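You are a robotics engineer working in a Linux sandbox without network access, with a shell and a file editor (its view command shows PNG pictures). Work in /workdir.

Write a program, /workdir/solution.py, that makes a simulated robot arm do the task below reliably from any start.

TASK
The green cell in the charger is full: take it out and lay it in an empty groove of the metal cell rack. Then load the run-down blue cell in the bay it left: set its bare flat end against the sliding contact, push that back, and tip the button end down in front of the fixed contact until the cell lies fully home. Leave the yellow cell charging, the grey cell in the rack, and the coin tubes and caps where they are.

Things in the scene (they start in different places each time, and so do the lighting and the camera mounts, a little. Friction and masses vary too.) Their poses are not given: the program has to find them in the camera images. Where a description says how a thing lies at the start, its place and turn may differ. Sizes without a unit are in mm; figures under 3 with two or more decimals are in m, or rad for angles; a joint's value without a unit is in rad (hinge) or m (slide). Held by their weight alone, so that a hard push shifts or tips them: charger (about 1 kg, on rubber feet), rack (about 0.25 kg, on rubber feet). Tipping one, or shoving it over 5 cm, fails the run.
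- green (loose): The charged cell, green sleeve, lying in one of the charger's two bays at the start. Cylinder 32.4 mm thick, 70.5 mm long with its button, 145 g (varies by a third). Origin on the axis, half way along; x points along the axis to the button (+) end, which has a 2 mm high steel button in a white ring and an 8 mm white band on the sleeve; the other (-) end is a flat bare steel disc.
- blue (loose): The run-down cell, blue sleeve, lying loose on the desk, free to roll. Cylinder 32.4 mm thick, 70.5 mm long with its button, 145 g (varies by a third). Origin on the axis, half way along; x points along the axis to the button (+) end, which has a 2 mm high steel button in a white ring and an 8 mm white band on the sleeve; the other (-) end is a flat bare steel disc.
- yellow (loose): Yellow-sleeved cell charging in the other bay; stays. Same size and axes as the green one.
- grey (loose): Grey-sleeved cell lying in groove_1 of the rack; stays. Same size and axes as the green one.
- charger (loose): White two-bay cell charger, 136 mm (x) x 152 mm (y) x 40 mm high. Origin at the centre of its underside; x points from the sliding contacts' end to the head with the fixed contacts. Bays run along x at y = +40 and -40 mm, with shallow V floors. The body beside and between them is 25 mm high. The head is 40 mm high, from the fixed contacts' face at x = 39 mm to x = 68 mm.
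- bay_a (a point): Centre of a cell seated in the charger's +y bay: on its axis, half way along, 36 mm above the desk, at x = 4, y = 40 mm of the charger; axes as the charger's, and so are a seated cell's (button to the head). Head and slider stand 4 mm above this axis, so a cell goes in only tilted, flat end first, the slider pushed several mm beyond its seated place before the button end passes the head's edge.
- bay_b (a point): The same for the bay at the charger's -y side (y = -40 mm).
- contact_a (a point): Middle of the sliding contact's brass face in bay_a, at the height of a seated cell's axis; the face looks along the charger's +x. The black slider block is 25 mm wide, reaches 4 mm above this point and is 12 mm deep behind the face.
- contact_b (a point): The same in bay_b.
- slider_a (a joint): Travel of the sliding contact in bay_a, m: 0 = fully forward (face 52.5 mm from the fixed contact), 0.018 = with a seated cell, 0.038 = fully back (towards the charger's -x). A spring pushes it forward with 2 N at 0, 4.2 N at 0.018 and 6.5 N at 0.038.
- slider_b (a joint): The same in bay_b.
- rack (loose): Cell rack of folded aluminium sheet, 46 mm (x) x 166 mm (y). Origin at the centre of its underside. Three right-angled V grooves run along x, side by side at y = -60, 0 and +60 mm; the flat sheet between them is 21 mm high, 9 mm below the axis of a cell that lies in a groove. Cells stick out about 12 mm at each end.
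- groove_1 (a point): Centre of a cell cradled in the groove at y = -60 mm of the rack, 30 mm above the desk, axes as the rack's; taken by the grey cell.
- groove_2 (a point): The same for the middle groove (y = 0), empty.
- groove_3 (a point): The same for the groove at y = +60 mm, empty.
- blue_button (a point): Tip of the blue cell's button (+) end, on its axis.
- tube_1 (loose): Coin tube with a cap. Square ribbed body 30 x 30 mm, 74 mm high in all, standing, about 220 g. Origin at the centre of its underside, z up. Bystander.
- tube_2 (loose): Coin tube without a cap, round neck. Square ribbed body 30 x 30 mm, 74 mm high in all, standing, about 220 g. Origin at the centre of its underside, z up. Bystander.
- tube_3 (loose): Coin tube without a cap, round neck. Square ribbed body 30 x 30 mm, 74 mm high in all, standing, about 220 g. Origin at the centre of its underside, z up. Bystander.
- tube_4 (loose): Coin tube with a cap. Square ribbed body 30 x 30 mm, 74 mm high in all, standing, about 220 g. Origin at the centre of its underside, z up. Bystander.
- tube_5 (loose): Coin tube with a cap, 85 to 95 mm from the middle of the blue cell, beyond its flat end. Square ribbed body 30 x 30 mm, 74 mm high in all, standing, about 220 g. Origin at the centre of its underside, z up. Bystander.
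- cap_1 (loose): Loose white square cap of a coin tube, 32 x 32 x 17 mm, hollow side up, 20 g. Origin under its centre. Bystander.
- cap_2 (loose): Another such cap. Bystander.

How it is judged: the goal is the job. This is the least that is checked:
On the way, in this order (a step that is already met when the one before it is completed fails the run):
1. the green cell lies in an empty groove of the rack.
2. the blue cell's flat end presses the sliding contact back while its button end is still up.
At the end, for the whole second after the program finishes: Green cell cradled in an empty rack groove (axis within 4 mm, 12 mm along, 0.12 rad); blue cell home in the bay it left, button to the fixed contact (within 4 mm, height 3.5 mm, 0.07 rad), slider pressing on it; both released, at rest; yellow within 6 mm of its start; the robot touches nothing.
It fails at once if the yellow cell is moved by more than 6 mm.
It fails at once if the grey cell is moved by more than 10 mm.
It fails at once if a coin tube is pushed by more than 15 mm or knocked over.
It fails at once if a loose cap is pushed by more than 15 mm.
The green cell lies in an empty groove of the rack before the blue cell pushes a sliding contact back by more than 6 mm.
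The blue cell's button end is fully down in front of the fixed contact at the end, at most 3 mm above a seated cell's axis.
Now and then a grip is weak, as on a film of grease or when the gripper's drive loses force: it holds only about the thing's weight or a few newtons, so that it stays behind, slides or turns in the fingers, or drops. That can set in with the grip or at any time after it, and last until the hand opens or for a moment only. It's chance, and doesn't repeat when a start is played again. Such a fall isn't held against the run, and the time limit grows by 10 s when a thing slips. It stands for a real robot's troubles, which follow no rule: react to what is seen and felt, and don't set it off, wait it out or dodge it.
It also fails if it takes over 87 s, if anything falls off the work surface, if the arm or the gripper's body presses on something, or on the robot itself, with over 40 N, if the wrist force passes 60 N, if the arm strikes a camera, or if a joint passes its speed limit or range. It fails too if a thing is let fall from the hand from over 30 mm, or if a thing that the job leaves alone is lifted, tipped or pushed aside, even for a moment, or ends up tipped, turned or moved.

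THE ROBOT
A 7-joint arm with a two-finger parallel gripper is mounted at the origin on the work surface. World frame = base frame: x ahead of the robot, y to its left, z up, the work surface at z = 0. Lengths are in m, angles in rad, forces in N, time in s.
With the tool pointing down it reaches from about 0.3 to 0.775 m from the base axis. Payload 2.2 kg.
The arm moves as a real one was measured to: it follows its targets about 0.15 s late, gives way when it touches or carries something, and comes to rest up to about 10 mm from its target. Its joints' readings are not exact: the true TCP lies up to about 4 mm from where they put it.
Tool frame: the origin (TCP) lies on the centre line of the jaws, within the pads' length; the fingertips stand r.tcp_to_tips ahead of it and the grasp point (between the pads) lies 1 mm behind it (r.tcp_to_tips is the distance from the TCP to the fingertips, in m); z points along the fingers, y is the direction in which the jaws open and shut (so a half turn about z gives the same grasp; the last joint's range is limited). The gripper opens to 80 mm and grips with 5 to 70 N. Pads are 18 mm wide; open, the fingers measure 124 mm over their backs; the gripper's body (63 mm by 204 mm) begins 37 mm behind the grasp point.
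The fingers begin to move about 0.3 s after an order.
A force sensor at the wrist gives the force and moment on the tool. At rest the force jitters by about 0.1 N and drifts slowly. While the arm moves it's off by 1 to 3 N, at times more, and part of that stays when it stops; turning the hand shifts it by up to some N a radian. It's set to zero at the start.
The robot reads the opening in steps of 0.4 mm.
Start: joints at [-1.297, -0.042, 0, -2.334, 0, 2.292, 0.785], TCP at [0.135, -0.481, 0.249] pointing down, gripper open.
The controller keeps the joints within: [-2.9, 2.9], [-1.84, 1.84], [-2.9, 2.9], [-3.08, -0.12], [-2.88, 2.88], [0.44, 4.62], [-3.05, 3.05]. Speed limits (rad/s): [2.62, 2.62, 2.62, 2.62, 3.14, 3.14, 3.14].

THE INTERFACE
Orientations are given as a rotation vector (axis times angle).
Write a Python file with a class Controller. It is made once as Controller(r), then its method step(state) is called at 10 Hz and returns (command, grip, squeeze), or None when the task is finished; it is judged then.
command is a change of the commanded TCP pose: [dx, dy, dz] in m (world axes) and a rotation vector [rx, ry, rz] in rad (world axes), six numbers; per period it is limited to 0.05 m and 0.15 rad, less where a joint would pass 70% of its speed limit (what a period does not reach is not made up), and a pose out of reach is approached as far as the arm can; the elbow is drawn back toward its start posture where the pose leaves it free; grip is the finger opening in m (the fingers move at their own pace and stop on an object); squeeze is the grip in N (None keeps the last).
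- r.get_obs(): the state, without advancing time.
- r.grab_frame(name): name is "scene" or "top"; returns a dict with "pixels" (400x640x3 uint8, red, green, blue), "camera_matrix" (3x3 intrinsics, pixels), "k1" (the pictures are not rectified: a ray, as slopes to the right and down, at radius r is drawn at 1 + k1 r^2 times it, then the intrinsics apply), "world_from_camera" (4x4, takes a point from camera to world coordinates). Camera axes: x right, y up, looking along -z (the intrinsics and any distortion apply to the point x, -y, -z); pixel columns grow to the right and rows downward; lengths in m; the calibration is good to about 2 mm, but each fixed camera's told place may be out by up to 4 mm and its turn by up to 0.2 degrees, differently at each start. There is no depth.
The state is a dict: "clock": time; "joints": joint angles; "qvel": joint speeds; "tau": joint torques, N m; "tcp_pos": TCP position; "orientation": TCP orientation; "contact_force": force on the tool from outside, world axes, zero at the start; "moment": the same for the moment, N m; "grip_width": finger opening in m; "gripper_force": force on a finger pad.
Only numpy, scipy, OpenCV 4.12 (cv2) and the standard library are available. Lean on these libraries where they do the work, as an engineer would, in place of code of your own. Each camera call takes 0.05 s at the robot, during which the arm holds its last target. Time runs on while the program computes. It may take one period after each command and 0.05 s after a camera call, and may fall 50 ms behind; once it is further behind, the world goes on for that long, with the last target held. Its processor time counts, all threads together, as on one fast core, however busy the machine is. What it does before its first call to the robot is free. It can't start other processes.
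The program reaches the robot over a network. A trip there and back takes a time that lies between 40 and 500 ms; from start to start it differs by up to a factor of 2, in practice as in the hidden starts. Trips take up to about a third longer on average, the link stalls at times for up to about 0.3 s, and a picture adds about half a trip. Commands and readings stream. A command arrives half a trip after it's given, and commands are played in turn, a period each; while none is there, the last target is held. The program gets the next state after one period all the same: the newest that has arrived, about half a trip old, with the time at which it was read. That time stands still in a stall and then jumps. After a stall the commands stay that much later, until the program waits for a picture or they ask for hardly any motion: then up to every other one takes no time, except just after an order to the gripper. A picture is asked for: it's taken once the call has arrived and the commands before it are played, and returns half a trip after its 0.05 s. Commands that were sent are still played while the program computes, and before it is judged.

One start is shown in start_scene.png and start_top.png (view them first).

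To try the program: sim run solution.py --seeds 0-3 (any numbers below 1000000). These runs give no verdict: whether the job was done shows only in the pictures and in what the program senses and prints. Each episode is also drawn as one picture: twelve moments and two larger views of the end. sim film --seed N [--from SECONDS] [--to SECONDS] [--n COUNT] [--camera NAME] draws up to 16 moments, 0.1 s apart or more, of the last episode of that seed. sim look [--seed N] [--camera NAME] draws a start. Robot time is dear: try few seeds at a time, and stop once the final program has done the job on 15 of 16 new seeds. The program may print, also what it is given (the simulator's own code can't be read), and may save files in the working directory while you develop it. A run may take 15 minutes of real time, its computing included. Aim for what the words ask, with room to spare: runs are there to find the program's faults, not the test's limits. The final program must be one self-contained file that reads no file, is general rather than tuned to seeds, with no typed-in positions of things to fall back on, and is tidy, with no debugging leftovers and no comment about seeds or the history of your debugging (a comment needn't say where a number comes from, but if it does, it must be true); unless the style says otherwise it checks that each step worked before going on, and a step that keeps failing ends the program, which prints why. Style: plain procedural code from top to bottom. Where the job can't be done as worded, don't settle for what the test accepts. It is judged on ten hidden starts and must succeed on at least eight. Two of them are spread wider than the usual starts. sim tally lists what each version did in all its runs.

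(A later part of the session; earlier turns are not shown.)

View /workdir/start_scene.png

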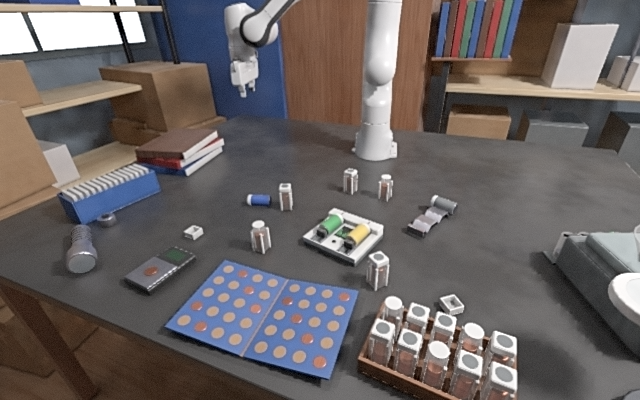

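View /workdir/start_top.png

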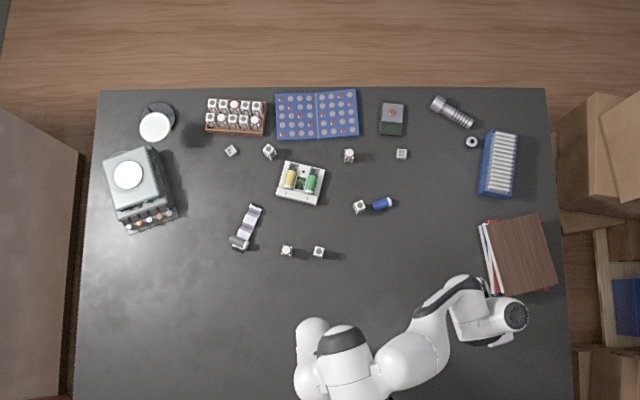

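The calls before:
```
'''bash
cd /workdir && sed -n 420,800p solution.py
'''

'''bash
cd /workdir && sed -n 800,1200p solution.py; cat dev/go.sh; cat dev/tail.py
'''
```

```text
    edges = cv2.morphologyEx(scene["rgb"].mean(2), cv2.MORPH_GRADIENT, np.ones((3, 3), np.uint8))
    column = [[(0.0, y, height) for y in np.linspace(-0.018, 0.018, 19)] for height in np.linspace(0.028, 0.068, 9)]
    posts = []
    for point in plan_points(z)[peaks]:
        place = (point[0], point[1], azimuth(point - scene["at"]))
        if np.quantile(sample(scene, edges, to_world(place, column)), 0.7, axis=1).min() > 15:
            posts.append((point[0], point[1], TUBE_TOP))
        else:
            point = point + (point - top["at"]) * (z - 0.012) / (top["at"][2] - z)
            posts.append((point[0], point[1], CAP_TOP))
    return posts


# ---------------------------------------------------------------- finding cells

def cast(eye, ray, cell):
    """For each ray: its distance from a cell's axis, where along the axis it meets the cell's side, and the
    sine of its angle with the axis."""
    axis = cell_axis(cell)
    start = eye - cell[:3]
    across = ray - np.outer(ray @ axis, axis)
    sine = np.maximum(np.linalg.norm(across, axis=1), 0.05)
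    closest = -(across @ start) / sine ** 2
    miss = np.linalg.norm(start - axis * (start @ axis) + across * closest[:, None], axis=1)
    depth = closest - np.sqrt(np.maximum(CELL_R ** 2 - miss ** 2, 0) + 2e-6) / sine
    return miss, start @ axis + depth * (ray @ axis), sine


def cell_view(cam, cell, solids):
    """Rays and colours of the pixels round a cell that no solid hides."""
    size = np.linalg.norm(cell[:3] - cam["at"]) / cam["K"][0, 0]
    offsets = np.mgrid[-40:41, -40:41].reshape(2, -1).T
    pixels = np.round(project(cam, cell[:3])).astype(int) + offsets[np.hypot(*offsets.T) * size < 0.058]
    pixels = pixels[((pixels >= 0) & (pixels < cam["rgb"].shape[1::-1])).all(1)]
    ray = rays(cam, pixels.astype(float))
    along = np.clip(cast(cam["at"], ray, cell)[1], CELL_FLAT, CELL_SHOULDER)
    depth = np.linalg.norm(cell[:3] + np.outer(along, cell_axis(cell)) - cam["at"], axis=1) - 0.012
    seen = ~hidden(cam["at"], ray, depth, solids)
    return {"eye": cam["at"], "ray": ray[seen], "rgb": cam["rgb"][pixels[seen, 1], pixels[seen, 0]], "size": size}


def sleeve_cover(view, cell):
    """Share of each pixel that a cell's sleeve would fill, blurred as colour is in the pictures."""
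    miss, along, sine = cast(view["eye"], view["ray"], cell)
    blur = 0.55 * view["size"]
    return (special.expit((CELL_R - miss) / blur) * special.expit((along - CELL_FLAT) * sine / blur)
            * special.expit((CELL_BAND - along) * sine / blur))


def fit_cell(cams, colour, cell_of, spread, solids, start=None):
    """Fits the numbers that cell_of turns into a cell's pose, each expected within its spread of zero.
    Returns them and how well the model then matches the sleeve's colour, from 0 to 1."""
    numbers = np.zeros(len(spread)) if start is None else np.array(start)
    for _ in range(2):
        views = [cell_view(cam, cell_of(numbers), solids) for cam in cams]
        views = [view for view in views if sleeve_cover(view, cell_of(numbers)).sum() > 25]
        if not views:
            return numbers, 0.0
        weight = np.concatenate([np.full(len(view["ray"]), view["size"] / views[0]["size"]) for view in views])
        seen = [sleeve_colour(view["rgb"], colour) for view in views]
        seen = np.concatenate([np.minimum(s / max(0.85 * np.sort(s)[-20], 28.0), 1) for s in seen])

        def cover(x):
            return np.concatenate([sleeve_cover(view, cell_of(x * spread)) for view in views])

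        fit = optimize.least_squares(lambda x: np.r_[weight * (cover(x) - seen), 0.3 * x], numbers / spread,
                                     loss="soft_l1", f_scale=0.3, max_nfev=25, xtol=1e-3, ftol=1e-4)
        numbers = fit.x * spread
    model = cover(fit.x)
    return numbers, 2 * (model @ seen) / (model @ model + seen @ seen)


def button_whiteness(cams, cell, solids):
    """Whiteness of the pixels in which a cell's white band and ring would be seen."""
    axis, white = cell_axis(cell), []
    for cam in cams:
        view = cell_view(cam, cell, solids)
        miss, along, _ = cast(view["eye"], view["ray"], cell)
        start = view["eye"] - cell[:3] - axis * CELL_SHOULDER
        on_end = np.linalg.norm(start - view["ray"] * (start @ axis / (view["ray"] @ axis))[:, None], axis=1)
        band = (miss < 0.8 * CELL_R) & (along > CELL_BAND + 0.001) & (along < CELL_SHOULDER - 0.001)
        ring = (start @ axis > 0) & (on_end > 0.007) & (on_end < 0.8 * CELL_R)
        if (band | ring).sum() >= 5:
            white.append(view["rgb"][band | ring].min(1).mean())
    return np.mean(white) if white else 0.0


def right_way_round(cams, cell, solids):
    return max((cell, reversed_cell(cell)), key=lambda way: button_whiteness(cams, way, solids))


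def fit_level_cell(top, colour, start):
    """A level cell at the height of start as the top camera sees it, and the match."""
    free = np.eye(5)[[0, 1, 3]]
    step, match = fit_cell([top], colour, lambda x: start + x @ free, np.array([0.02, 0.02, 1.0]), [])
    return start + step @ free, match


def fit_raised_cell(cams, colour, start, solids):
    """A cell at any height and pitch near start as both cameras see it, and the match."""
    step, match = fit_cell(cams, colour, lambda x: start + x, np.array([0.02, 0.02, 0.02, 1.0, 0.5]), solids)
    cell = start + step
    cell[2] = max(cell[2], CELL_R)
    return cell, match


def find_cell(cams, colour, supports, solids, vivid=0.0):
    """Pose of a loose cell, or None. It lies flat on the desk unless it is over one of the supports."""
    fits = [(None, 0.0)]
    for spot, yaw in product(sleeve_spots(cams[0], colour, 0.028, 2, vivid), np.arange(3) * np.pi / 3):
        if gap(np.array([[*spot, 0.01]]), supports) < 0.025:
            fits.append(fit_raised_cell(cams, colour, np.r_[spot, BAY_Z, yaw, 0.0], solids))
        else:
            fits.append(fit_level_cell(cams[0], colour, np.r_[spot, CELL_R, yaw, 0.0]))
    cell, match = max(fits, key=lambda fit: fit[1])
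    return right_way_round(cams, cell, solids) if match > 0.8 else None


# ---------------------------------------------------------------- moving the arm

def tool_rotation(hand):
    return Rotation.from_matrix(turn(hand[3], hand[4]) * [1, -1, -1])


def jacobians(joints):
    """Jacobians of the TCP and of the flange."""
    frame, point, axes, origins = np.eye(3), np.zeros(3), [], []
    for (a, d, quarter), angle in zip(LINKS, joints):
        point = point + frame[:, 0] * a
        c = 1 - abs(quarter)
        frame = frame @ np.array([[1, 0, 0], [0, c, -quarter], [0, quarter, c]]) @ turn(angle)
        point = point + frame[:, 2] * d
        axes.append(frame[:, 2])
        origins.append(point)
    return [np.hstack([np.cross(axes, point + frame[:, 2] * length - origins), axes]).T
            for length in (WRIST_TO_FLANGE + FLANGE_TO_TCP, WRIST_TO_FLANGE)]


def new_arm(robot):
    state = robot.get_obs()
    position, rotation = np.array(state["tcp_pos"]), Rotation.from_rotvec(state["orientation"])
    return SimpleNamespace(
        robot=robot, state=state,
        hand=np.r_[position, azimuth(rotation.apply([1, 0, 0])), 0.0],  # where the hand should be
        offset=np.zeros(3),         # the arm's reading of a point less the cameras'
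        trim=np.zeros(6),           # correction for what the arm's model leaves
        sliding=np.zeros(7),        # the way each joint last moved, from -1 to 1
        load=np.zeros(3),           # expected force on the tool
        aim=(position, rotation), sent=(position, rotation),
        opening=POKE, squeeze=SOFT_SQUEEZE, holding=None,
        lag=0.5)                    # time from a command until its effect is read


def tcp(arm):
    return arm.state["tcp_pos"] - arm.offset


def force(arm):
    return np.array(arm.state["contact_force"])


def slide(arm, turns):
    """Notes that the joints are to turn by these angles, which sets the way their friction acts."""
    arm.sliding += (np.sign(turns) - arm.sliding) * (1 - np.exp(-abs(turns) / 0.002))


def tick(arm, hand=None):
    """One period's command towards a hand pose, led by as much as friction and load will hold the arm back."""
    if hand is not None:
        arm.hand = np.array(hand)
    position = arm.hand[:3] + arm.offset + arm.trim[:3]
    rotation = Rotation.from_rotvec(arm.trim[3:]) * tool_rotation(arm.hand)
    at_tcp, at_flange = jacobians(arm.state["joints"])
    slide(arm, np.linalg.pinv(at_tcp) @ np.r_[position - arm.aim[0], (rotation * arm.aim[1].inv()).as_rotvec()])
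    arm.aim = position, rotation
    torque = JOINT_FRICTION * arm.sliding + JOINT_BIAS - at_tcp[:3].T @ arm.load
    lead = at_tcp @ np.linalg.solve(at_flange.T @ FLANGE_STIFFNESS @ at_flange + JOINT_STIFFNESS, torque)
    shift = position + lead[:3] - arm.sent[0]
    twist = (Rotation.from_rotvec(lead[3:]) * rotation * arm.sent[1].inv()).as_rotvec()
    shift *= 0.048 / max(np.linalg.norm(shift), 0.048)
    twist *= 0.145 / max(np.linalg.norm(twist), 0.145)
    arm.sent = arm.sent[0] + shift, Rotation.from_rotvec(twist) * arm.sent[1]
    yield np.r_[shift, twist], arm.opening, arm.squeeze
    if arm.holding and arm.state["grip_width"] < 0.026:
        lost, arm.holding, arm.opening, arm.load = arm.holding, None, NARROW, np.zeros(3)
        raise Setback(f"the {lost} cell slipped out of the fingers")


def wait(arm, seconds, until=lambda: False):
    for _ in range(round(seconds / PERIOD)):
        if until():
            return
        yield from tick(arm)


def eased(cruise, ramp):
    """Shares done after each period of a move that would take cruise seconds at full speed, with ramps."""
    speeds = np.convolve(np.ones(int(np.ceil(cruise / PERIOD))), np.ones(int(np.ceil(ramp / PERIOD))))
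    return np.cumsum(speeds) / speeds.sum()


def move(arm, goal, speed=0.10, until=lambda: False):
    """Swings the hand smoothly round the base to a pose. Returns False if it had to stop on the way."""
    start, end = (np.r_[np.hypot(*pose[:2]), azimuth(pose), pose[2:]] for pose in (arm.hand, goal))
    change = end - start
    length = np.linalg.norm(change[:3] * [1, (start[0] + end[0]) / 2, 1])
    twist = np.hypot(*change[3:])
    ramp = np.clip(np.sqrt(max(length / 0.5, twist / 2.0)), 0.1, 0.6)
    cruise = max(length / speed, twist / 1.3, abs(change[3] - change[1]) / 1.7, abs(change[1]) / 1.0, ramp)
    for share in eased(cruise, ramp):
        radius, angle, *rest = start + change * share
        yield from tick(arm, [radius * np.cos(angle), radius * np.sin(angle), *rest])
        if until():
            return False
    return True


def rise(arm, z=TRAVEL_Z, speed=0.2):
    if arm.hand[2] < z - 0.002:
        yield from move(arm, shifted(arm.hand, UP * (z - arm.hand[2])), speed)


def travel(arm, goal, z=TRAVEL_Z):
    """Goes over the things on the desk to a point above a pose."""
    yield from rise(arm)
    yield from move(arm, shifted(goal, UP * (z - goal[2])), 0.38)


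def come_to_rest(arm):
    """Waits until the commands sent have been played and fresh readings show the hand still."""
    yield from wait(arm, arm.lag)
    for _ in range(20):
        before = arm.state
        yield from tick(arm)
        elapsed = arm.state["clock"] - before["clock"]
        moved = np.linalg.norm(arm.state["tcp_pos"] - before["tcp_pos"])
        turned = (Rotation.from_rotvec(arm.state["orientation"])
                  * Rotation.from_rotvec(before["orientation"]).inv()).magnitude()
        if elapsed > 0.05 and moved < 0.008 * elapsed and turned < 0.04 * elapsed:
            return


def pose_error(arm):
    twist = tool_rotation(arm.hand) * Rotation.from_rotvec(arm.state["orientation"]).inv()
    return np.r_[arm.hand[:3] - tcp(arm), twist.as_rotvec()]


def correct(arm, error):
    """Takes out an error of the resting hand. A joint that stopped short gets a longer lead; one that ran
    on only needs its friction led the other way."""
    at_tcp = jacobians(arm.state["joints"])[0]
    turns = np.linalg.pinv(at_tcp) @ error
    short = np.clip(0.5 + 0.5 * arm.sliding * np.sign(turns), 0, 1)
    slide(arm, turns)
    step = at_tcp @ (turns * short)
    arm.trim += step
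    arm.aim = arm.aim[0] + step[:3], Rotation.from_rotvec(step[3:]) * arm.aim[1]


def settle(arm, tolerance=0.004):
    """Lets the hand come to rest in free space and corrects its pose until the error is small."""
    for _ in range(3):
        yield from come_to_rest(arm)
        error = pose_error(arm)
        size = max(np.linalg.norm(error[:3]), 0.1 * np.linalg.norm(error[3:]))
        if size < 0.02:
            correct(arm, error)
        if size < tolerance:
            return
    if size >= 0.02:
        raise (Failure if arm.holding else Setback)("the hand did not reach its target")


def touch(arm, direction, reach, threshold, overrun):
    """Creeps on until something pushes back, slowly enough to stop within the overrun.
    Returns the TCP's position at the contact, or None if there is none within reach."""
    start, free, gone = arm.hand, force(arm), 0.0
    clock, idle = None, 0.0
    while idle < arm.lag + 0.3:
        if arm.state["clock"] != clock:
            idle += PERIOD * (gone == reach)
            gone = min(gone + overrun / arm.lag * PERIOD, reach)
        clock = arm.state["clock"]
        yield from tick(arm, shifted(start, direction * gone))
        if (free - force(arm)) @ direction > threshold:
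            return tcp(arm)
    return None


def give_way(arm):
    """Stops pressing down on what the hand rests on."""
    yield from tick(arm, shifted(arm.hand, UP * max(tcp(arm)[2] - arm.hand[2], 0)))


def open_hand(arm, opening):
    arm.holding, arm.opening = None, opening
    yield from wait(arm, 0.2)
    arm.load = np.zeros(3)
    yield from wait(arm, 2.0, lambda: arm.state["grip_width"] > opening - 0.004)


def close_hand(arm, colour):
    """Closes the fingers and checks that they have stopped on a cell."""
    arm.opening, arm.squeeze = 0.0, SQUEEZE
    yield from wait(arm, arm.lag + 1.0, lambda: arm.state["gripper_force"] > 0.5 * SQUEEZE)
    if abs(arm.state["grip_width"] - 2 * CELL_R) > 0.004:
        yield from open_hand(arm, OPEN)
        raise Setback(f"the fingers did not close on the {colour} cell")
    arm.holding, arm.load = colour, -CELL_WEIGHT * UP


# ---------------------------------------------------------------- looking

def picture(arm, desk, name):
    return camera(arm.robot.grab_frame(name), desk.camera_shift[name])


def note_charger(desk, place):
    desk.charger = place
    desk.bay = cell_in(place, BAY_X, desk.bay_y, BAY_Z)
    desk.cells["yellow"] = cell_in(place, BAY_X, -desk.bay_y, BAY_Z)


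def known_solids(desk):
    return desk.supports + [cell_solid(cell) for cell in desk.cells.values()]


def follow_posts(desk, cams):
    """Notes where tubes and caps stand now, since a falling cell may have nudged them."""
    now = find_posts(*cams, known_solids(desk))
    for i, post in enumerate(desk.posts):
        desk.posts[i] = next((new for new in now if np.linalg.norm(np.subtract(new, post)) < 0.02), post)


def survey(arm):
    """Finds all things on the desk, and shifts both cameras to agree on the charger's place."""
    desk = SimpleNamespace(camera_shift={"top": np.zeros(3), "scene": np.zeros(3)}, cells={}, margin=0.005)
    yield from tick(arm)
    before = arm.state["clock"]
    top, scene = picture(arm, desk, "top"), picture(arm, desk, "scene")
    trip = (arm.robot.get_obs()["clock"] - before - 0.1) / 3
    arm.lag = np.clip(trip + 0.35, 0.45, 1.0)

    from_top, desk.bay_y = find_charger(top)
    from_scene = fit_model(scene, charger_model(), fit_model(scene, charger_model(), from_top)[0])[0]
    note_charger(desk, (from_top + from_scene) / 2)
    for name, cam, seen in (("top", top, from_top), ("scene", scene, from_scene)):
        desk.camera_shift[name] = np.r_[(desk.charger - seen)[:2], 0.0]
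        cam["at"] += desk.camera_shift[name]
    desk.rack = find_rack(top, desk.charger)
    desk.supports = charger_solids(desk.charger) + [rack_solid(desk.rack)]
    desk.cells.update(green=desk.bay, blue=find_cell([top, scene], "blue", [], []),
                      grey=cell_in(desk.rack, 0.0, -GROOVE_Y, GROOVE_Z))
    if desk.cells["blue"] is None:
        raise Failure("the blue cell is not seen")
    desk.vivid = {colour: sleeve_score(top, colour, 0.028).max() for colour in ("green", "blue")}
    desk.posts = find_posts(top, scene, known_solids(desk))
    desk.cover = desk.supports + post_solids(desk.posts)
    return desk


def stand_back(arm, points):
    """Takes the hand to the nearest lookout from which the arm does not hide the points from above."""
    def cost(angle):
        shade = np.outer(np.linspace(0.1, 0.44, 8), [np.cos(angle), np.sin(angle)])
        clear = min(np.linalg.norm(shade - point[:2], axis=1).min() for point in points)
        return abs(angle - azimuth(arm.hand)) + 50 * max(0.23 - clear, 0)

    angle = min(np.linspace(-1.3, 1.3, 27), key=cost)
    yaw = arm.hand[3] + angle - azimuth(arm.hand)
    yield from travel(arm, np.array([0.36 * np.cos(angle), 0.36 * np.sin(angle), 0.0, yaw, 0.0]), 0.17)
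    yield from wait(arm, 0.2)


def look_for(arm, desk, colour, sure_at_rest):
    """Finds a cell with the hand out of the way, and notes its pose once it lies still."""
    last, places = None, [desk.cells[colour]]
    for _ in range(12):
        cams = [picture(arm, desk, "top"), picture(arm, desk, "scene")]
        cell = find_cell(cams, colour, desk.supports, desk.cover, desk.vivid[colour])
        if cell is None:
```

```text
        if cell is None:
            yield from stand_back(arm, places + [arm.hand])
        elif sure_at_rest or (last is not None and np.linalg.norm(cell[:3] - last[:3]) < 0.002):
            desk.cells[colour] = cell
            if not sure_at_rest:
                follow_posts(desk, cams)
            return cams
        else:
            yield from wait(arm, 0.3)
        last = cell
    raise Failure(f"the {colour} cell is not seen lying still within reach")


def look_in_hand(arm, desk, grip):
    """The grip as the scene camera shows it, if the held cell has clearly shifted; otherwise as given."""
    yield from come_to_rest(arm)
    hand = np.r_[tcp(arm), arm.hand[3:]]
    scene = picture(arm, desk, "scene")
    sideways = turn(hand[3])[:, 1]
    solids = hand_solids(hand, 2 * CELL_R) + desk.cover

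    def cell_of(x):
        return shifted(cell_held(hand, grip + np.r_[x[:3], 0]), sideways * x[3])

    spread = np.array([0.006, 0.002, 0.3, 0.0015])
    fits = [fit_cell([scene], arm.holding, cell_of, spread, solids, [0, 0, angle, 0]) for angle in (0.0, -0.8, 0.8)]
    change, match = max(fits, key=lambda fit: fit[1] - 0.003 * np.sum((fit[0] / spread) ** 2))
    if match < 0.7 or (abs(change[:3]) < [0.014, 0.007, 0.2]).all():
        return grip
    print(f"The {arm.holding} cell has shifted in the fingers.")
    return grip + np.r_[change[:3], 0]


# ---------------------------------------------------------------- choosing a grip

def reachable(hand):
    wrist = hand[:3] + turn(hand[3], hand[4])[:, 2] * (WRIST_TO_FLANGE + FLANGE_TO_TCP) - UP * LINKS[0][1]
    stretch = np.hypot(np.hypot(*wrist[:2]) - LINKS[6][0], wrist[2])
    return stretch < WRIST_REACH and np.hypot(*hand[:2]) > 0.27 and abs(last_joint(hand)) < 2.75


def choose_grip(arm, desk, colour, plans, best_angle):
    """Picks the grip, finger opening and plan (a list of poses for the cell, with a cost) that keep the hand
    clear of other things, near the cell's middle and near the best angle, with little turning."""
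    cell = desk.cells[colour]
    bystanders = np.vstack([post_points(post) for post in desk.posts]
                           + [cell_points(other) for name, other in desk.cells.items() if name != colour])
    supports = np.vstack([box_points(box, desk.margin) for box in desk.supports])

    def crowding(pose, grip, opening):
        hand = hand_on(pose, grip)
        if abs(hand[4]) > 0.8:
            return np.inf
        solids = hand_solids(hand, opening)
        room, rest = (gap(points[np.linalg.norm(points - hand[:3], axis=1) < near], solids)
                      for points, near in ((bystanders, 0.16), (supports, 0.07)))
        if room < -0.002 or rest < -desk.margin:
            return np.inf
        return ((max(0.012 - room, 0) / 0.004) ** 2 + (max(desk.margin - room, 0) / 0.001) ** 2
                + (max(0.001 - rest, 0) / 0.001) ** 2)

    choices = []
    for along, angle in product(np.arange(-6, 7) * 0.0045, np.radians(np.arange(-45, 46, 5))):
        choices.append((abs(along) / 0.003 + ((angle - best_angle) / 0.2) ** 2, along, angle))
    best = (np.inf,)
    for base_cost, along, angle in sorted(choices):
        if base_cost > best[0]:
            break
        grip = np.array([along, GRIP_ABOVE, angle, 0])
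        pick_cost, opening = min((crowding(cell, grip, OPEN), OPEN), (crowding(cell, grip, NARROW) + 3, NARROW))
        for poses, plan_cost in plans:
            cost = base_cost + pick_cost + plan_cost
            if cost >= best[0]:
                continue
            cost += max(crowding(pose, grip, NARROW) for pose in poses)
            for flip in (0, 1):
                grip = np.array([along, GRIP_ABOVE, angle, flip])
                hands = [hand_on(pose, grip) for pose in [cell] + poses]
                turning = abs(np.diff([last_joint(hand) for hand in [arm.hand] + hands])).sum()
                if cost + 0.1 * turning < best[0] and all(map(reachable, hands)):
                    best = (cost + 0.1 * turning, grip, opening, poses)
    if best[0] == np.inf:
        raise Failure(f"the {colour} cell cannot be gripped within reach and clear of other things")
    return best[1:]


# ---------------------------------------------------------------- handling a cell

def feel_bay(arm, desk, hand):
    """Registers the arm to the cameras on the seated green cell: feels its top, the head's face and its side.
    Leaves the fingers round it at the given pose."""
    forward, sideways, _ = turn(desk.charger[2]).T

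    def upright(x, z):
        return np.r_[to_world(desk.charger, [x, desk.bay_y, z]), hand[3], 0.0]

    on_top = BAY_Z + CELL_R + TIPS
    yield from travel(arm, upright(0.012, 0.0), 0.105)
    yield from move(arm, upright(0.012, on_top + 0.009))
    yield from come_to_rest(arm)
    felt = yield from touch(arm, -UP, 0.018, 2.0, 0.007)
    if felt is None:
        raise Failure("the green cell is not felt where it was seen")
    arm.offset += UP * (felt[2] - on_top)

    arm.opening, arm.squeeze = OPEN, 20.0
    yield from move(arm, upright(0.012, on_top + 0.004))
    yield from open_hand(arm, OPEN)
    yield from move(arm, upright(0.017, BAY_Z + 0.004))
    yield from come_to_rest(arm)
    felt = yield from touch(arm, forward, 0.028, 1.2, 0.0045)
    if felt is None:
        raise Failure("the charger's head is not felt where it was seen")
    arm.offset += forward * (to_local(desk.charger, felt)[0] - (HEAD_FACE - PAD_HALF))

    yield from move(arm, hand)
    yield from settle(arm, 0.003)
    free, pushes, first_touch = force(arm), [], None
    arm.squeeze = SOFT_SQUEEZE
    for _ in range(40):
        arm.opening = max(arm.opening - 0.002, 0.026)
        width = arm.state["grip_width"]
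        yield from tick(arm)
        if first_touch is None and arm.state["gripper_force"] > 0.1:
            first_touch = min(arm.state["grip_width"] + 0.001, width), tcp(arm)
        if first_touch is not None:
            pushes.append((force(arm) - free) @ sideways)
            if abs(sum(pushes)) > 2.0 or (arm.state["grip_width"] < 2 * CELL_R + 0.0005 and len(pushes) > 1):
                break
    if first_touch is None:
        raise Failure("the green cell is not felt between the fingers")
    off_centre = np.sign(sum(pushes)) * max(first_touch[0] / 2 - CELL_R, 0)
    arm.offset += sideways * ((first_touch[1] - desk.bay[:3]) @ sideways + off_centre)
    yield from wait(arm, 0.2)


def reach_for(arm, desk, hand, opening):
    """Brings the open fingers down round a cell, slowly from above whatever stands close to them."""
    arm.opening = opening
    solids = hand_solids(hand, opening)
    columns = [post_points(post) for post in desk.posts] + [box_points(box, 0.0) for box in desk.supports]
    tops = [points[:, 2].max() for points in columns if gap(points, solids) < 0.015]
    above = max([0.032] + [top + TIPS + 0.012 - hand[2] for top in tops])
    yield from travel(arm, hand)
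    yield from move(arm, shifted(hand, UP * above), 0.2)
    yield from settle(arm, 0.003 if tops else 0.006)
    free = force(arm)
    yield from move(arm, hand, 0.03 if tops else 0.05, lambda: (force(arm) - free)[2] > 3.0)
    yield from come_to_rest(arm)
    if (force(arm) - free)[2] > 3.0 and tcp(arm)[2] > hand[2] + 0.004:
        desk.margin += 0.003
        raise Setback("the hand came down on something")
    yield from move(arm, hand, 0.03)
    if np.linalg.norm(pose_error(arm)[:3]) > 0.002:
        yield from settle(arm, 0.003)


def lay_down(arm, goal, grip):
    """Lowers the held cell until it is felt to rest, and lets go."""
    hand = hand_on(goal, grip)
    most_lean = max(0.5, abs(arm.hand[4]))
    hand[4] = np.clip(hand[4], -most_lean, most_lean)
    cell = cell_held(hand, grip)
    droop = -CELL_FLAT * abs(np.sin(cell[4] - goal[4]))
    hand = shifted(hand, goal[:3] - cell[:3] + UP * droop)
    yield from move(arm, shifted(hand, UP * min(0.020, max(arm.hand[2] - hand[2], 0.004))), 0.2)
    yield from settle(arm, 0.006)
    yield from touch(arm, -UP, 0.036, 1.7, 0.008)
    yield from give_way(arm)
    yield from open_hand(arm, NARROW)


# ---------------------------------------------------------------- the green cell

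def grooves(desk):
    """The empty grooves; the one further from the grey cell comes first."""
    return [cell_in(desk.rack, 0.0, y, GROOVE_Z) for y in (GROOVE_Y, 0.0)]


def cradled(desk, top):
    """Whether the green cell lies straight over an empty groove's middle, where only a cradled cell rests."""
    seen = desk.cells["green"]
    cell, match = fit_level_cell(top, "green", np.r_[seen[:2], GROOVE_Z, seen[3], 0.0])
    errors = [abs(cell_error(cell, groove))[[0, 1, 3]] for groove in grooves(desk)]
    return match > 0.85 and abs(seen[4]) < 0.3 and any((error < [0.009, 0.0045, 0.11]).all() for error in errors)


def rack_green(arm, desk):
    """Returns whether the first attempt worked, so that nothing else can have been knocked about."""
    registered = False
    for attempt in range(ATTEMPTS):
        plans = [([groove + [0, 0, 0, half, 0]], cost)
                 for groove, cost in zip(grooves(desk), (0.0, 2.0)) for half in (0, np.pi)]
        grip, opening, (goal,) = choose_grip(arm, desk, "green", plans, 0.0)
        hand = hand_on(desk.cells["green"], grip)
        lost = False
        try:
            if not registered:
                yield from feel_bay(arm, desk, hand)
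                registered = True
            else:
                yield from reach_for(arm, desk, hand, opening)
            yield from close_hand(arm, "green")
            yield from rise(arm, speed=0.08)
            if np.linalg.norm(hand[:2] - desk.bay[:2]) < 0.05:
                grip = yield from look_in_hand(arm, desk, grip)
            yield from travel(arm, hand_on(goal, grip))
            yield from lay_down(arm, goal, grip)
        except Setback as setback:
            print(f"Attempt {attempt + 1}: {setback}.")
            lost = True
        yield from stand_back(arm, [arm.hand, desk.cells["green" if lost else "blue"]])
        top, _ = yield from look_for(arm, desk, "green", not lost)
        if cradled(desk, top):
            return attempt == 0 and not lost
        print("The green cell does not lie in a groove yet.")
        desk.rack = fit_model(top, rack_model(), desk.rack)[0]
    raise Failure("the green cell could not be laid in the rack")


# ---------------------------------------------------------------- the blue cell

def loading(desk, x, z, pitch):
    """A cell over the bay with the middle of its flat end at x and z of the charger."""
    flat_end = to_world(desk.charger, [x, desk.bay_y, z])
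    return np.r_[flat_end - turn(desk.charger[2], pitch)[:, 0] * CELL_FLAT, desk.charger[2], pitch]


def flat_end(desk, cell):
    """The x, z and pitch that loading takes for a cell."""
    x, _, z = to_local(desk.charger, cell[:3] + cell_axis(cell) * CELL_FLAT)
    return np.array([x, z, cell[4]])


def work_spring(arm, desk, grip, end, seconds, until=lambda: False):
    """Moves the held cell's flat end to an (x, z, pitch), bracing against the sliding contact.
    Returns False if it had to stop on the way."""
    start = flat_end(desk, cell_held(arm.hand, grip))
    for share in eased(seconds, 0.3):
        x, z, pitch = start + (end - start) * share
        cell = loading(desk, x, z, pitch)
        pushed = max(SLIDER_FACE - x, 0.0)
        spring = SPRING_PRELOAD * min(pushed / 0.002, 1.0) + SPRING_RATE * pushed
        arm.load = cell_axis(cell) * spring / np.cos(pitch) - CELL_WEIGHT * UP
        yield from tick(arm, hand_on(cell, grip))
        if until():
            return False
    return True


def give_up_grip(arm, desk, grip, why):
    """Leaves the blue cell leaning on the charger's head, from where it can be gripped anew."""
    yield from lay_down(arm, loading(desk, ENTRY_X - 0.003, BAY_Z - 0.001, 0.40), grip)
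    raise Setback(why)


def back_out(arm, desk, grip, free, why):
    """Raises the button end, lets the sliding contact come forward until it pushes no more, and lets go."""
    def relaxed():
        return (force(arm) - free) @ cell_axis(desk.bay) < 1.0

    if not relaxed():
        x = flat_end(desk, cell_held(arm.hand, grip))[0]
        yield from work_spring(arm, desk, grip, (x, ENTRY_Z + 0.002, TILT), 0.5)
        yield from work_spring(arm, desk, grip, (ENTRY_X, ENTRY_Z + 0.002, TILT), 1.8, relaxed)
    arm.load = -CELL_WEIGHT * UP
    yield from tick(arm, np.r_[tcp(arm), arm.hand[3:]])
    yield from come_to_rest(arm)
    yield from touch(arm, -UP, 0.012, 1.7, 0.008)
    yield from give_way(arm)
    yield from open_hand(arm, NARROW)
    raise Setback(why)


def insert(arm, desk, grip):
    """Sets the flat end against the sliding contact, pushes it back, tips the button end down and lets go."""
    forward = turn(desk.charger[2])[:, 0]
    yield from travel(arm, hand_on(desk.bay, grip), TRAVEL_Z - 0.01)
    seen = yield from look_in_hand(arm, desk, grip)
    if abs(seen[2] - grip[2]) > 0.2 or abs(seen[0] - grip[0]) > 0.014:
        yield from give_up_grip(arm, desk, seen, "the blue cell did not keep its place in the fingers")

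    entry = hand_on(loading(desk, ENTRY_X, ENTRY_Z, TILT), grip)
    yield from move(arm, shifted(entry, UP * 0.022), 0.2)
    yield from settle(arm)
    free = force(arm)
    yield from move(arm, entry, 0.04, lambda: (force(arm) - free)[2] > 4.0)
    yield from come_to_rest(arm)
    if (force(arm) - free)[2] > 2.0:
        early = max(tcp(arm)[2] - entry[2], 0.0)
        if early > 0.007:
            yield from give_up_grip(arm, desk, grip, "the blue cell met something on its way into the bay")
        yield from move(arm, shifted(entry, UP * (early + 0.003)))
        yield from come_to_rest(arm)
    correct(arm, pose_error(arm))

    free = force(arm)
    felt = yield from touch(arm, -forward, 0.022, 1.3, 0.007)
    if felt is None:
        yield from back_out(arm, desk, grip, free, "the sliding contact is not felt")
    x, z, _ = flat_end(desk, cell_held(np.r_[felt, arm.hand[3:]], grip))
    grip = grip + [(x - (HEAD_TOP - z) * np.tan(TILT) - SLIDER_FACE) * np.cos(TILT), 0, 0, 0]

    went = yield from work_spring(arm, desk, grip, (PUSHED_X, max(z - 0.001, ENTRY_Z), TILT), 0.6,
                                  lambda: (force(arm) - free) @ forward > 7.0)
    yield from come_to_rest(arm)
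    if not went or (force(arm) - free) @ forward < 3.0:
        yield from back_out(arm, desk, grip, free, "the sliding contact does not push back as it should")
    arm.trim[:3] += forward * (pose_error(arm)[:3] @ forward)

    went = yield from work_spring(arm, desk, grip, (PUSHED_X + 0.0015, BAY_Z + 0.002, 0.0), 1.1,
                                  lambda: (force(arm) - free)[2] > 13.0)
    yield from come_to_rest(arm)
    if not went or ((force(arm) - free)[2] > 5.0 and tcp(arm)[2] > arm.hand[2] + 0.005):
        yield from back_out(arm, desk, grip, free, "the button end does not go down past the head")
    yield from work_spring(arm, desk, grip, (BAY_X + CELL_FLAT - 0.001, BAY_Z + 0.001, 0.0), 0.2)
    yield from touch(arm, -UP, 0.007, 3.0, 0.006)
    yield from give_way(arm)
    yield from open_hand(arm, NARROW)


def press_down(arm, desk, cell):
    """Presses the higher end of a cell in the bay down with the fingertips. Returns whether it is then felt
    to lie at a seated cell's height."""
    hands = [hand_on(desk.bay, [0.016 * np.sign(cell[4]), CELL_R + TIPS, 0.0, flip]) for flip in (0, 1)]
    hand = min(hands, key=lambda h: abs(last_joint(h) - last_joint(arm.hand)) + 10 * (not reachable(h)))
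    arm.opening, arm.squeeze = POKE, SOFT_SQUEEZE
    above = max(cell[2] - BAY_Z, 0) + 0.025 * abs(cell[4]) + 0.008
    yield from travel(arm, hand)
    yield from move(arm, shifted(hand, UP * above), 0.2)
    yield from settle(arm)
    felt = yield from touch(arm, -UP, above + 0.016, 7.0, 0.007)
    yield from come_to_rest(arm)
    return felt is not None and tcp(arm)[2] < hand[2] + 0.0018


def carry_blue(arm, desk, free_place):
    """Grips the blue cell and loads it; if it can only be gripped awkwardly, lays it in a free place instead."""
    way_in = [loading(desk, ENTRY_X, ENTRY_Z, TILT), loading(desk, PUSHED_X, ENTRY_Z, TILT),
              loading(desk, PUSHED_X, BAY_Z, 0.0), desk.bay]
    plans = [(way_in, 0.0), ([free_place], 15.0), ([free_place + [0, 0, 0, np.pi, 0]], 15.0)]
    grip, opening, poses = choose_grip(arm, desk, "blue", plans, 0.15)
    yield from reach_for(arm, desk, hand_on(desk.cells["blue"], grip), opening)
    yield from close_hand(arm, "blue")
    yield from rise(arm, speed=0.12)
    if poses is way_in:
        yield from insert(arm, desk, grip)
    else:
        yield from travel(arm, hand_on(poses[0], grip))
        yield from lay_down(arm, poses[0], grip)
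        raise Setback("the blue cell had to be moved clear first")


def load_blue(arm, desk, undisturbed):
    free_place = desk.cells["blue"]
    if not undisturbed:
        yield from stand_back(arm, [desk.cells["blue"]])
    yield from look_for(arm, desk, "blue", undisturbed)
    pressed = felt_home = False
    for attempt in range(ATTEMPTS + 1):
        cell = desk.cells["blue"]
        error = abs(cell_error(cell, desk.bay))
        in_bay = (error < [0.006, 0.006, 0.007, 0.15, 0.2]).all() and cell_axis(cell) @ cell_axis(desk.bay) > 0
        if in_bay and (felt_home or (error[1:] < [0.003, 0.0025, 0.06, 0.06]).all()):
            return
        if attempt == ATTEMPTS:
            raise Failure("the blue cell could not be seated in the bay")
        pressed, felt_home, lost = in_bay and not pressed, False, False
        try:
            if pressed:
                felt_home = yield from press_down(arm, desk, cell)
            else:
                yield from carry_blue(arm, desk, free_place)
        except Setback as setback:
            print(f"Attempt {attempt + 1}: {setback}.")
            lost = True
        yield from stand_back(arm, [desk.bay, arm.hand])
        top, _ = yield from look_for(arm, desk, "blue", not lost)
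        place = fit_model(top, charger_model(), desk.charger)[0]
        if (abs(place - desk.charger) < [0.006, 0.006, 0.06]).all():
            note_charger(desk, place)


def job(arm):
    desk = yield from survey(arm)
    undisturbed = yield from rack_green(arm, desk)
    print("The green cell lies in the rack.")
    yield from load_blue(arm, desk, undisturbed)
    print("The blue cell is home.")


class Controller:
    def __init__(self, r):
        self.arm = new_arm(r)
        self.steps = job(self.arm)

    def step(self, state):
        self.arm.state = state
        try:
            return next(self.steps, None)
        except Failure as failure:
#!/bin/bash
cd /workdir; cat solution.py dev/tail.py $2 > dev/inst.py; sim run dev/inst.py --seeds $1 > dev/last.log
python3 - <<'P'
import re,os
t=open('/workdir/dev/last.log').read()
for blk in re.split(r'(?m)^(?=seed \d+:)',t):
    m=re.match(r'seed (\d+):',blk); g=re.findall(r'LOG (\S+)',blk)
    if m and g: os.replace(f'/workdir/data/log_{g[-1]}.pkl',f'/workdir/data/L{m.group(1)}.pkl')
print(re.sub(r"array\(|np\.float64|\)|'|\(",'',re.sub(r'(?m)^\s*LOG.*\n','',t)).replace(',',''))
P


# ======== development instrumentation
import pickle, inspect, time
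np.set_printoptions(precision=1, suppress=True, linewidth=170)
U5=np.array([1e3,1e3,1e3,57.3,57.3]); LOG=[]; PICS=[]; G={}
def _t(): return '%5.1f'%G['arm'].state['clock']
def _wrap(name, fmt):
    f=globals()[name]
    if inspect.isgeneratorfunction(f):
        def w(*a,**k):
            r=yield from f(*a,**k); print(_t(),name,fmt(r,a)); return r
    else:
        def w(*a,**k):
            r=f(*a,**k); print(_t(),name,fmt(r,a)); return r
    globals()[name]=w
def _s(r,a): G['desk']=r; return 'lag %.2f chg'%a[0].lag, r.charger*[1e3,1e3,57.3],'rack',r.rack*[1e3,1e3,57.3],'blue',r.cells['blue']*U5,'tubes',sum(p[2]>.05 for p in r.posts),len(r.posts)
_wrap('survey',_s)
_wrap('choose_grip',lambda r,a:(r[0]*[1e3,1e3,57.3,1],r[1]))
_wrap('feel_bay',lambda r,a:('offset',a[0].offset@turn(a[1].charger[2])*1e3))
_fc=fit_cell
def fit_cell(*a):
    r=_fc(*a)
    if len(a)==6 and (a[5][2]==0 or r[1]>.96 and abs(r[0][2])>.3): print(_t(),'  inhand',a[1],r[0]*[1e3,1e3,57.3,1e3],'%.2f'%r[1])
    return r
_ws=work_spring
def work_spring(arm,desk,grip,end,sec,free=None):
    if free is not None and end[2]==0: print(_t(),'  ws along %.1f'%(grip[0]*1e3),'e',-pose_error(arm)[:3]@turn(desk.charger[2])*1e3); G.setdefault('along',[]).append(grip[0])
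    return (yield from _ws(arm,desk,grip,end,sec,free or (lambda:False)))
_nc=note_charger
def note_charger(d,p):
    if hasattr(d,'charger'): print(_t(),'charger moved',(p-d.charger)*[1e3,1e3,57.3],'blue',cell_error(d.cells['blue'],cell_in(p,BAY_X,d.bay_y,BAY_Z))*U5)
    _nc(d,p)
def _lf(r,a):
    d=a[1];c=d.cells[a[2]]
    e=[cell_error(c,g) for g in (grooves(d) if a[2]=='green' else [d.bay])]; e=min(e,key=lambda e:abs(e[1]))
    return a[2],e*U5
_wrap('look_for',_lf)
_wrap('press_down',lambda r,a:r)
def _cr(r,a):
    d=a[0];s=d.cells['green'];c,m=fit_level_cell(a[1],'green',np.r_[s[:2],GROOVE_Z,s[3],0]); return r,min([cell_error(c,g)*U5 for g in grooves(d)],key=lambda e:abs(e[1])),'%.2f'%m
_wrap('cradled',_cr)
_lh=look_in_hand
def look_in_hand(arm,desk,grip):
    r=yield from _lh(arm,desk,grip); G.setdefault('held',[]).append((len(PICS)-1,arm.holding,grip.copy())); return r
_pic=picture
def picture(arm,desk,name):
    c=_pic(arm,desk,name); PICS.append((arm.state['clock'],name,dict(c,rgb=c['rgb'].astype(np.uint8)),np.r_[tcp(arm),arm.hand[3:]])); return c
_C=Controller
class Controller(_C):
    def step(s,st):
        G['arm']=s.arm
        r=super().step(st); a=s.arm
        names=[];g=s.steps
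        while g is not None and hasattr(g,'gi_code'):
            if g.gi_code.co_name not in('w','tick','job'): names.append(g.gi_code.co_name)
            g=g.gi_yieldfrom
        LOG.append(dict(st,hand=a.hand.copy(),err=pose_error(a),tcp=tcp(a),trim=a.trim.copy(),load=a.load.copy(),op=a.opening,tag='/'.join(names[1:])))
        if r is None or len(LOG)==800:
            d=G.get('desk'); tag='%d_%d'%(d.charger[0]*1e4,d.charger[1]*1e4) if d else 'x'
            d.G={k:v for k,v in G.items() if k in('held','along')}; print('LOG',tag); pickle.dump((LOG,PICS,d),open('/workdir/data/log_%s.pkl'%tag,'wb'))
        return r
```

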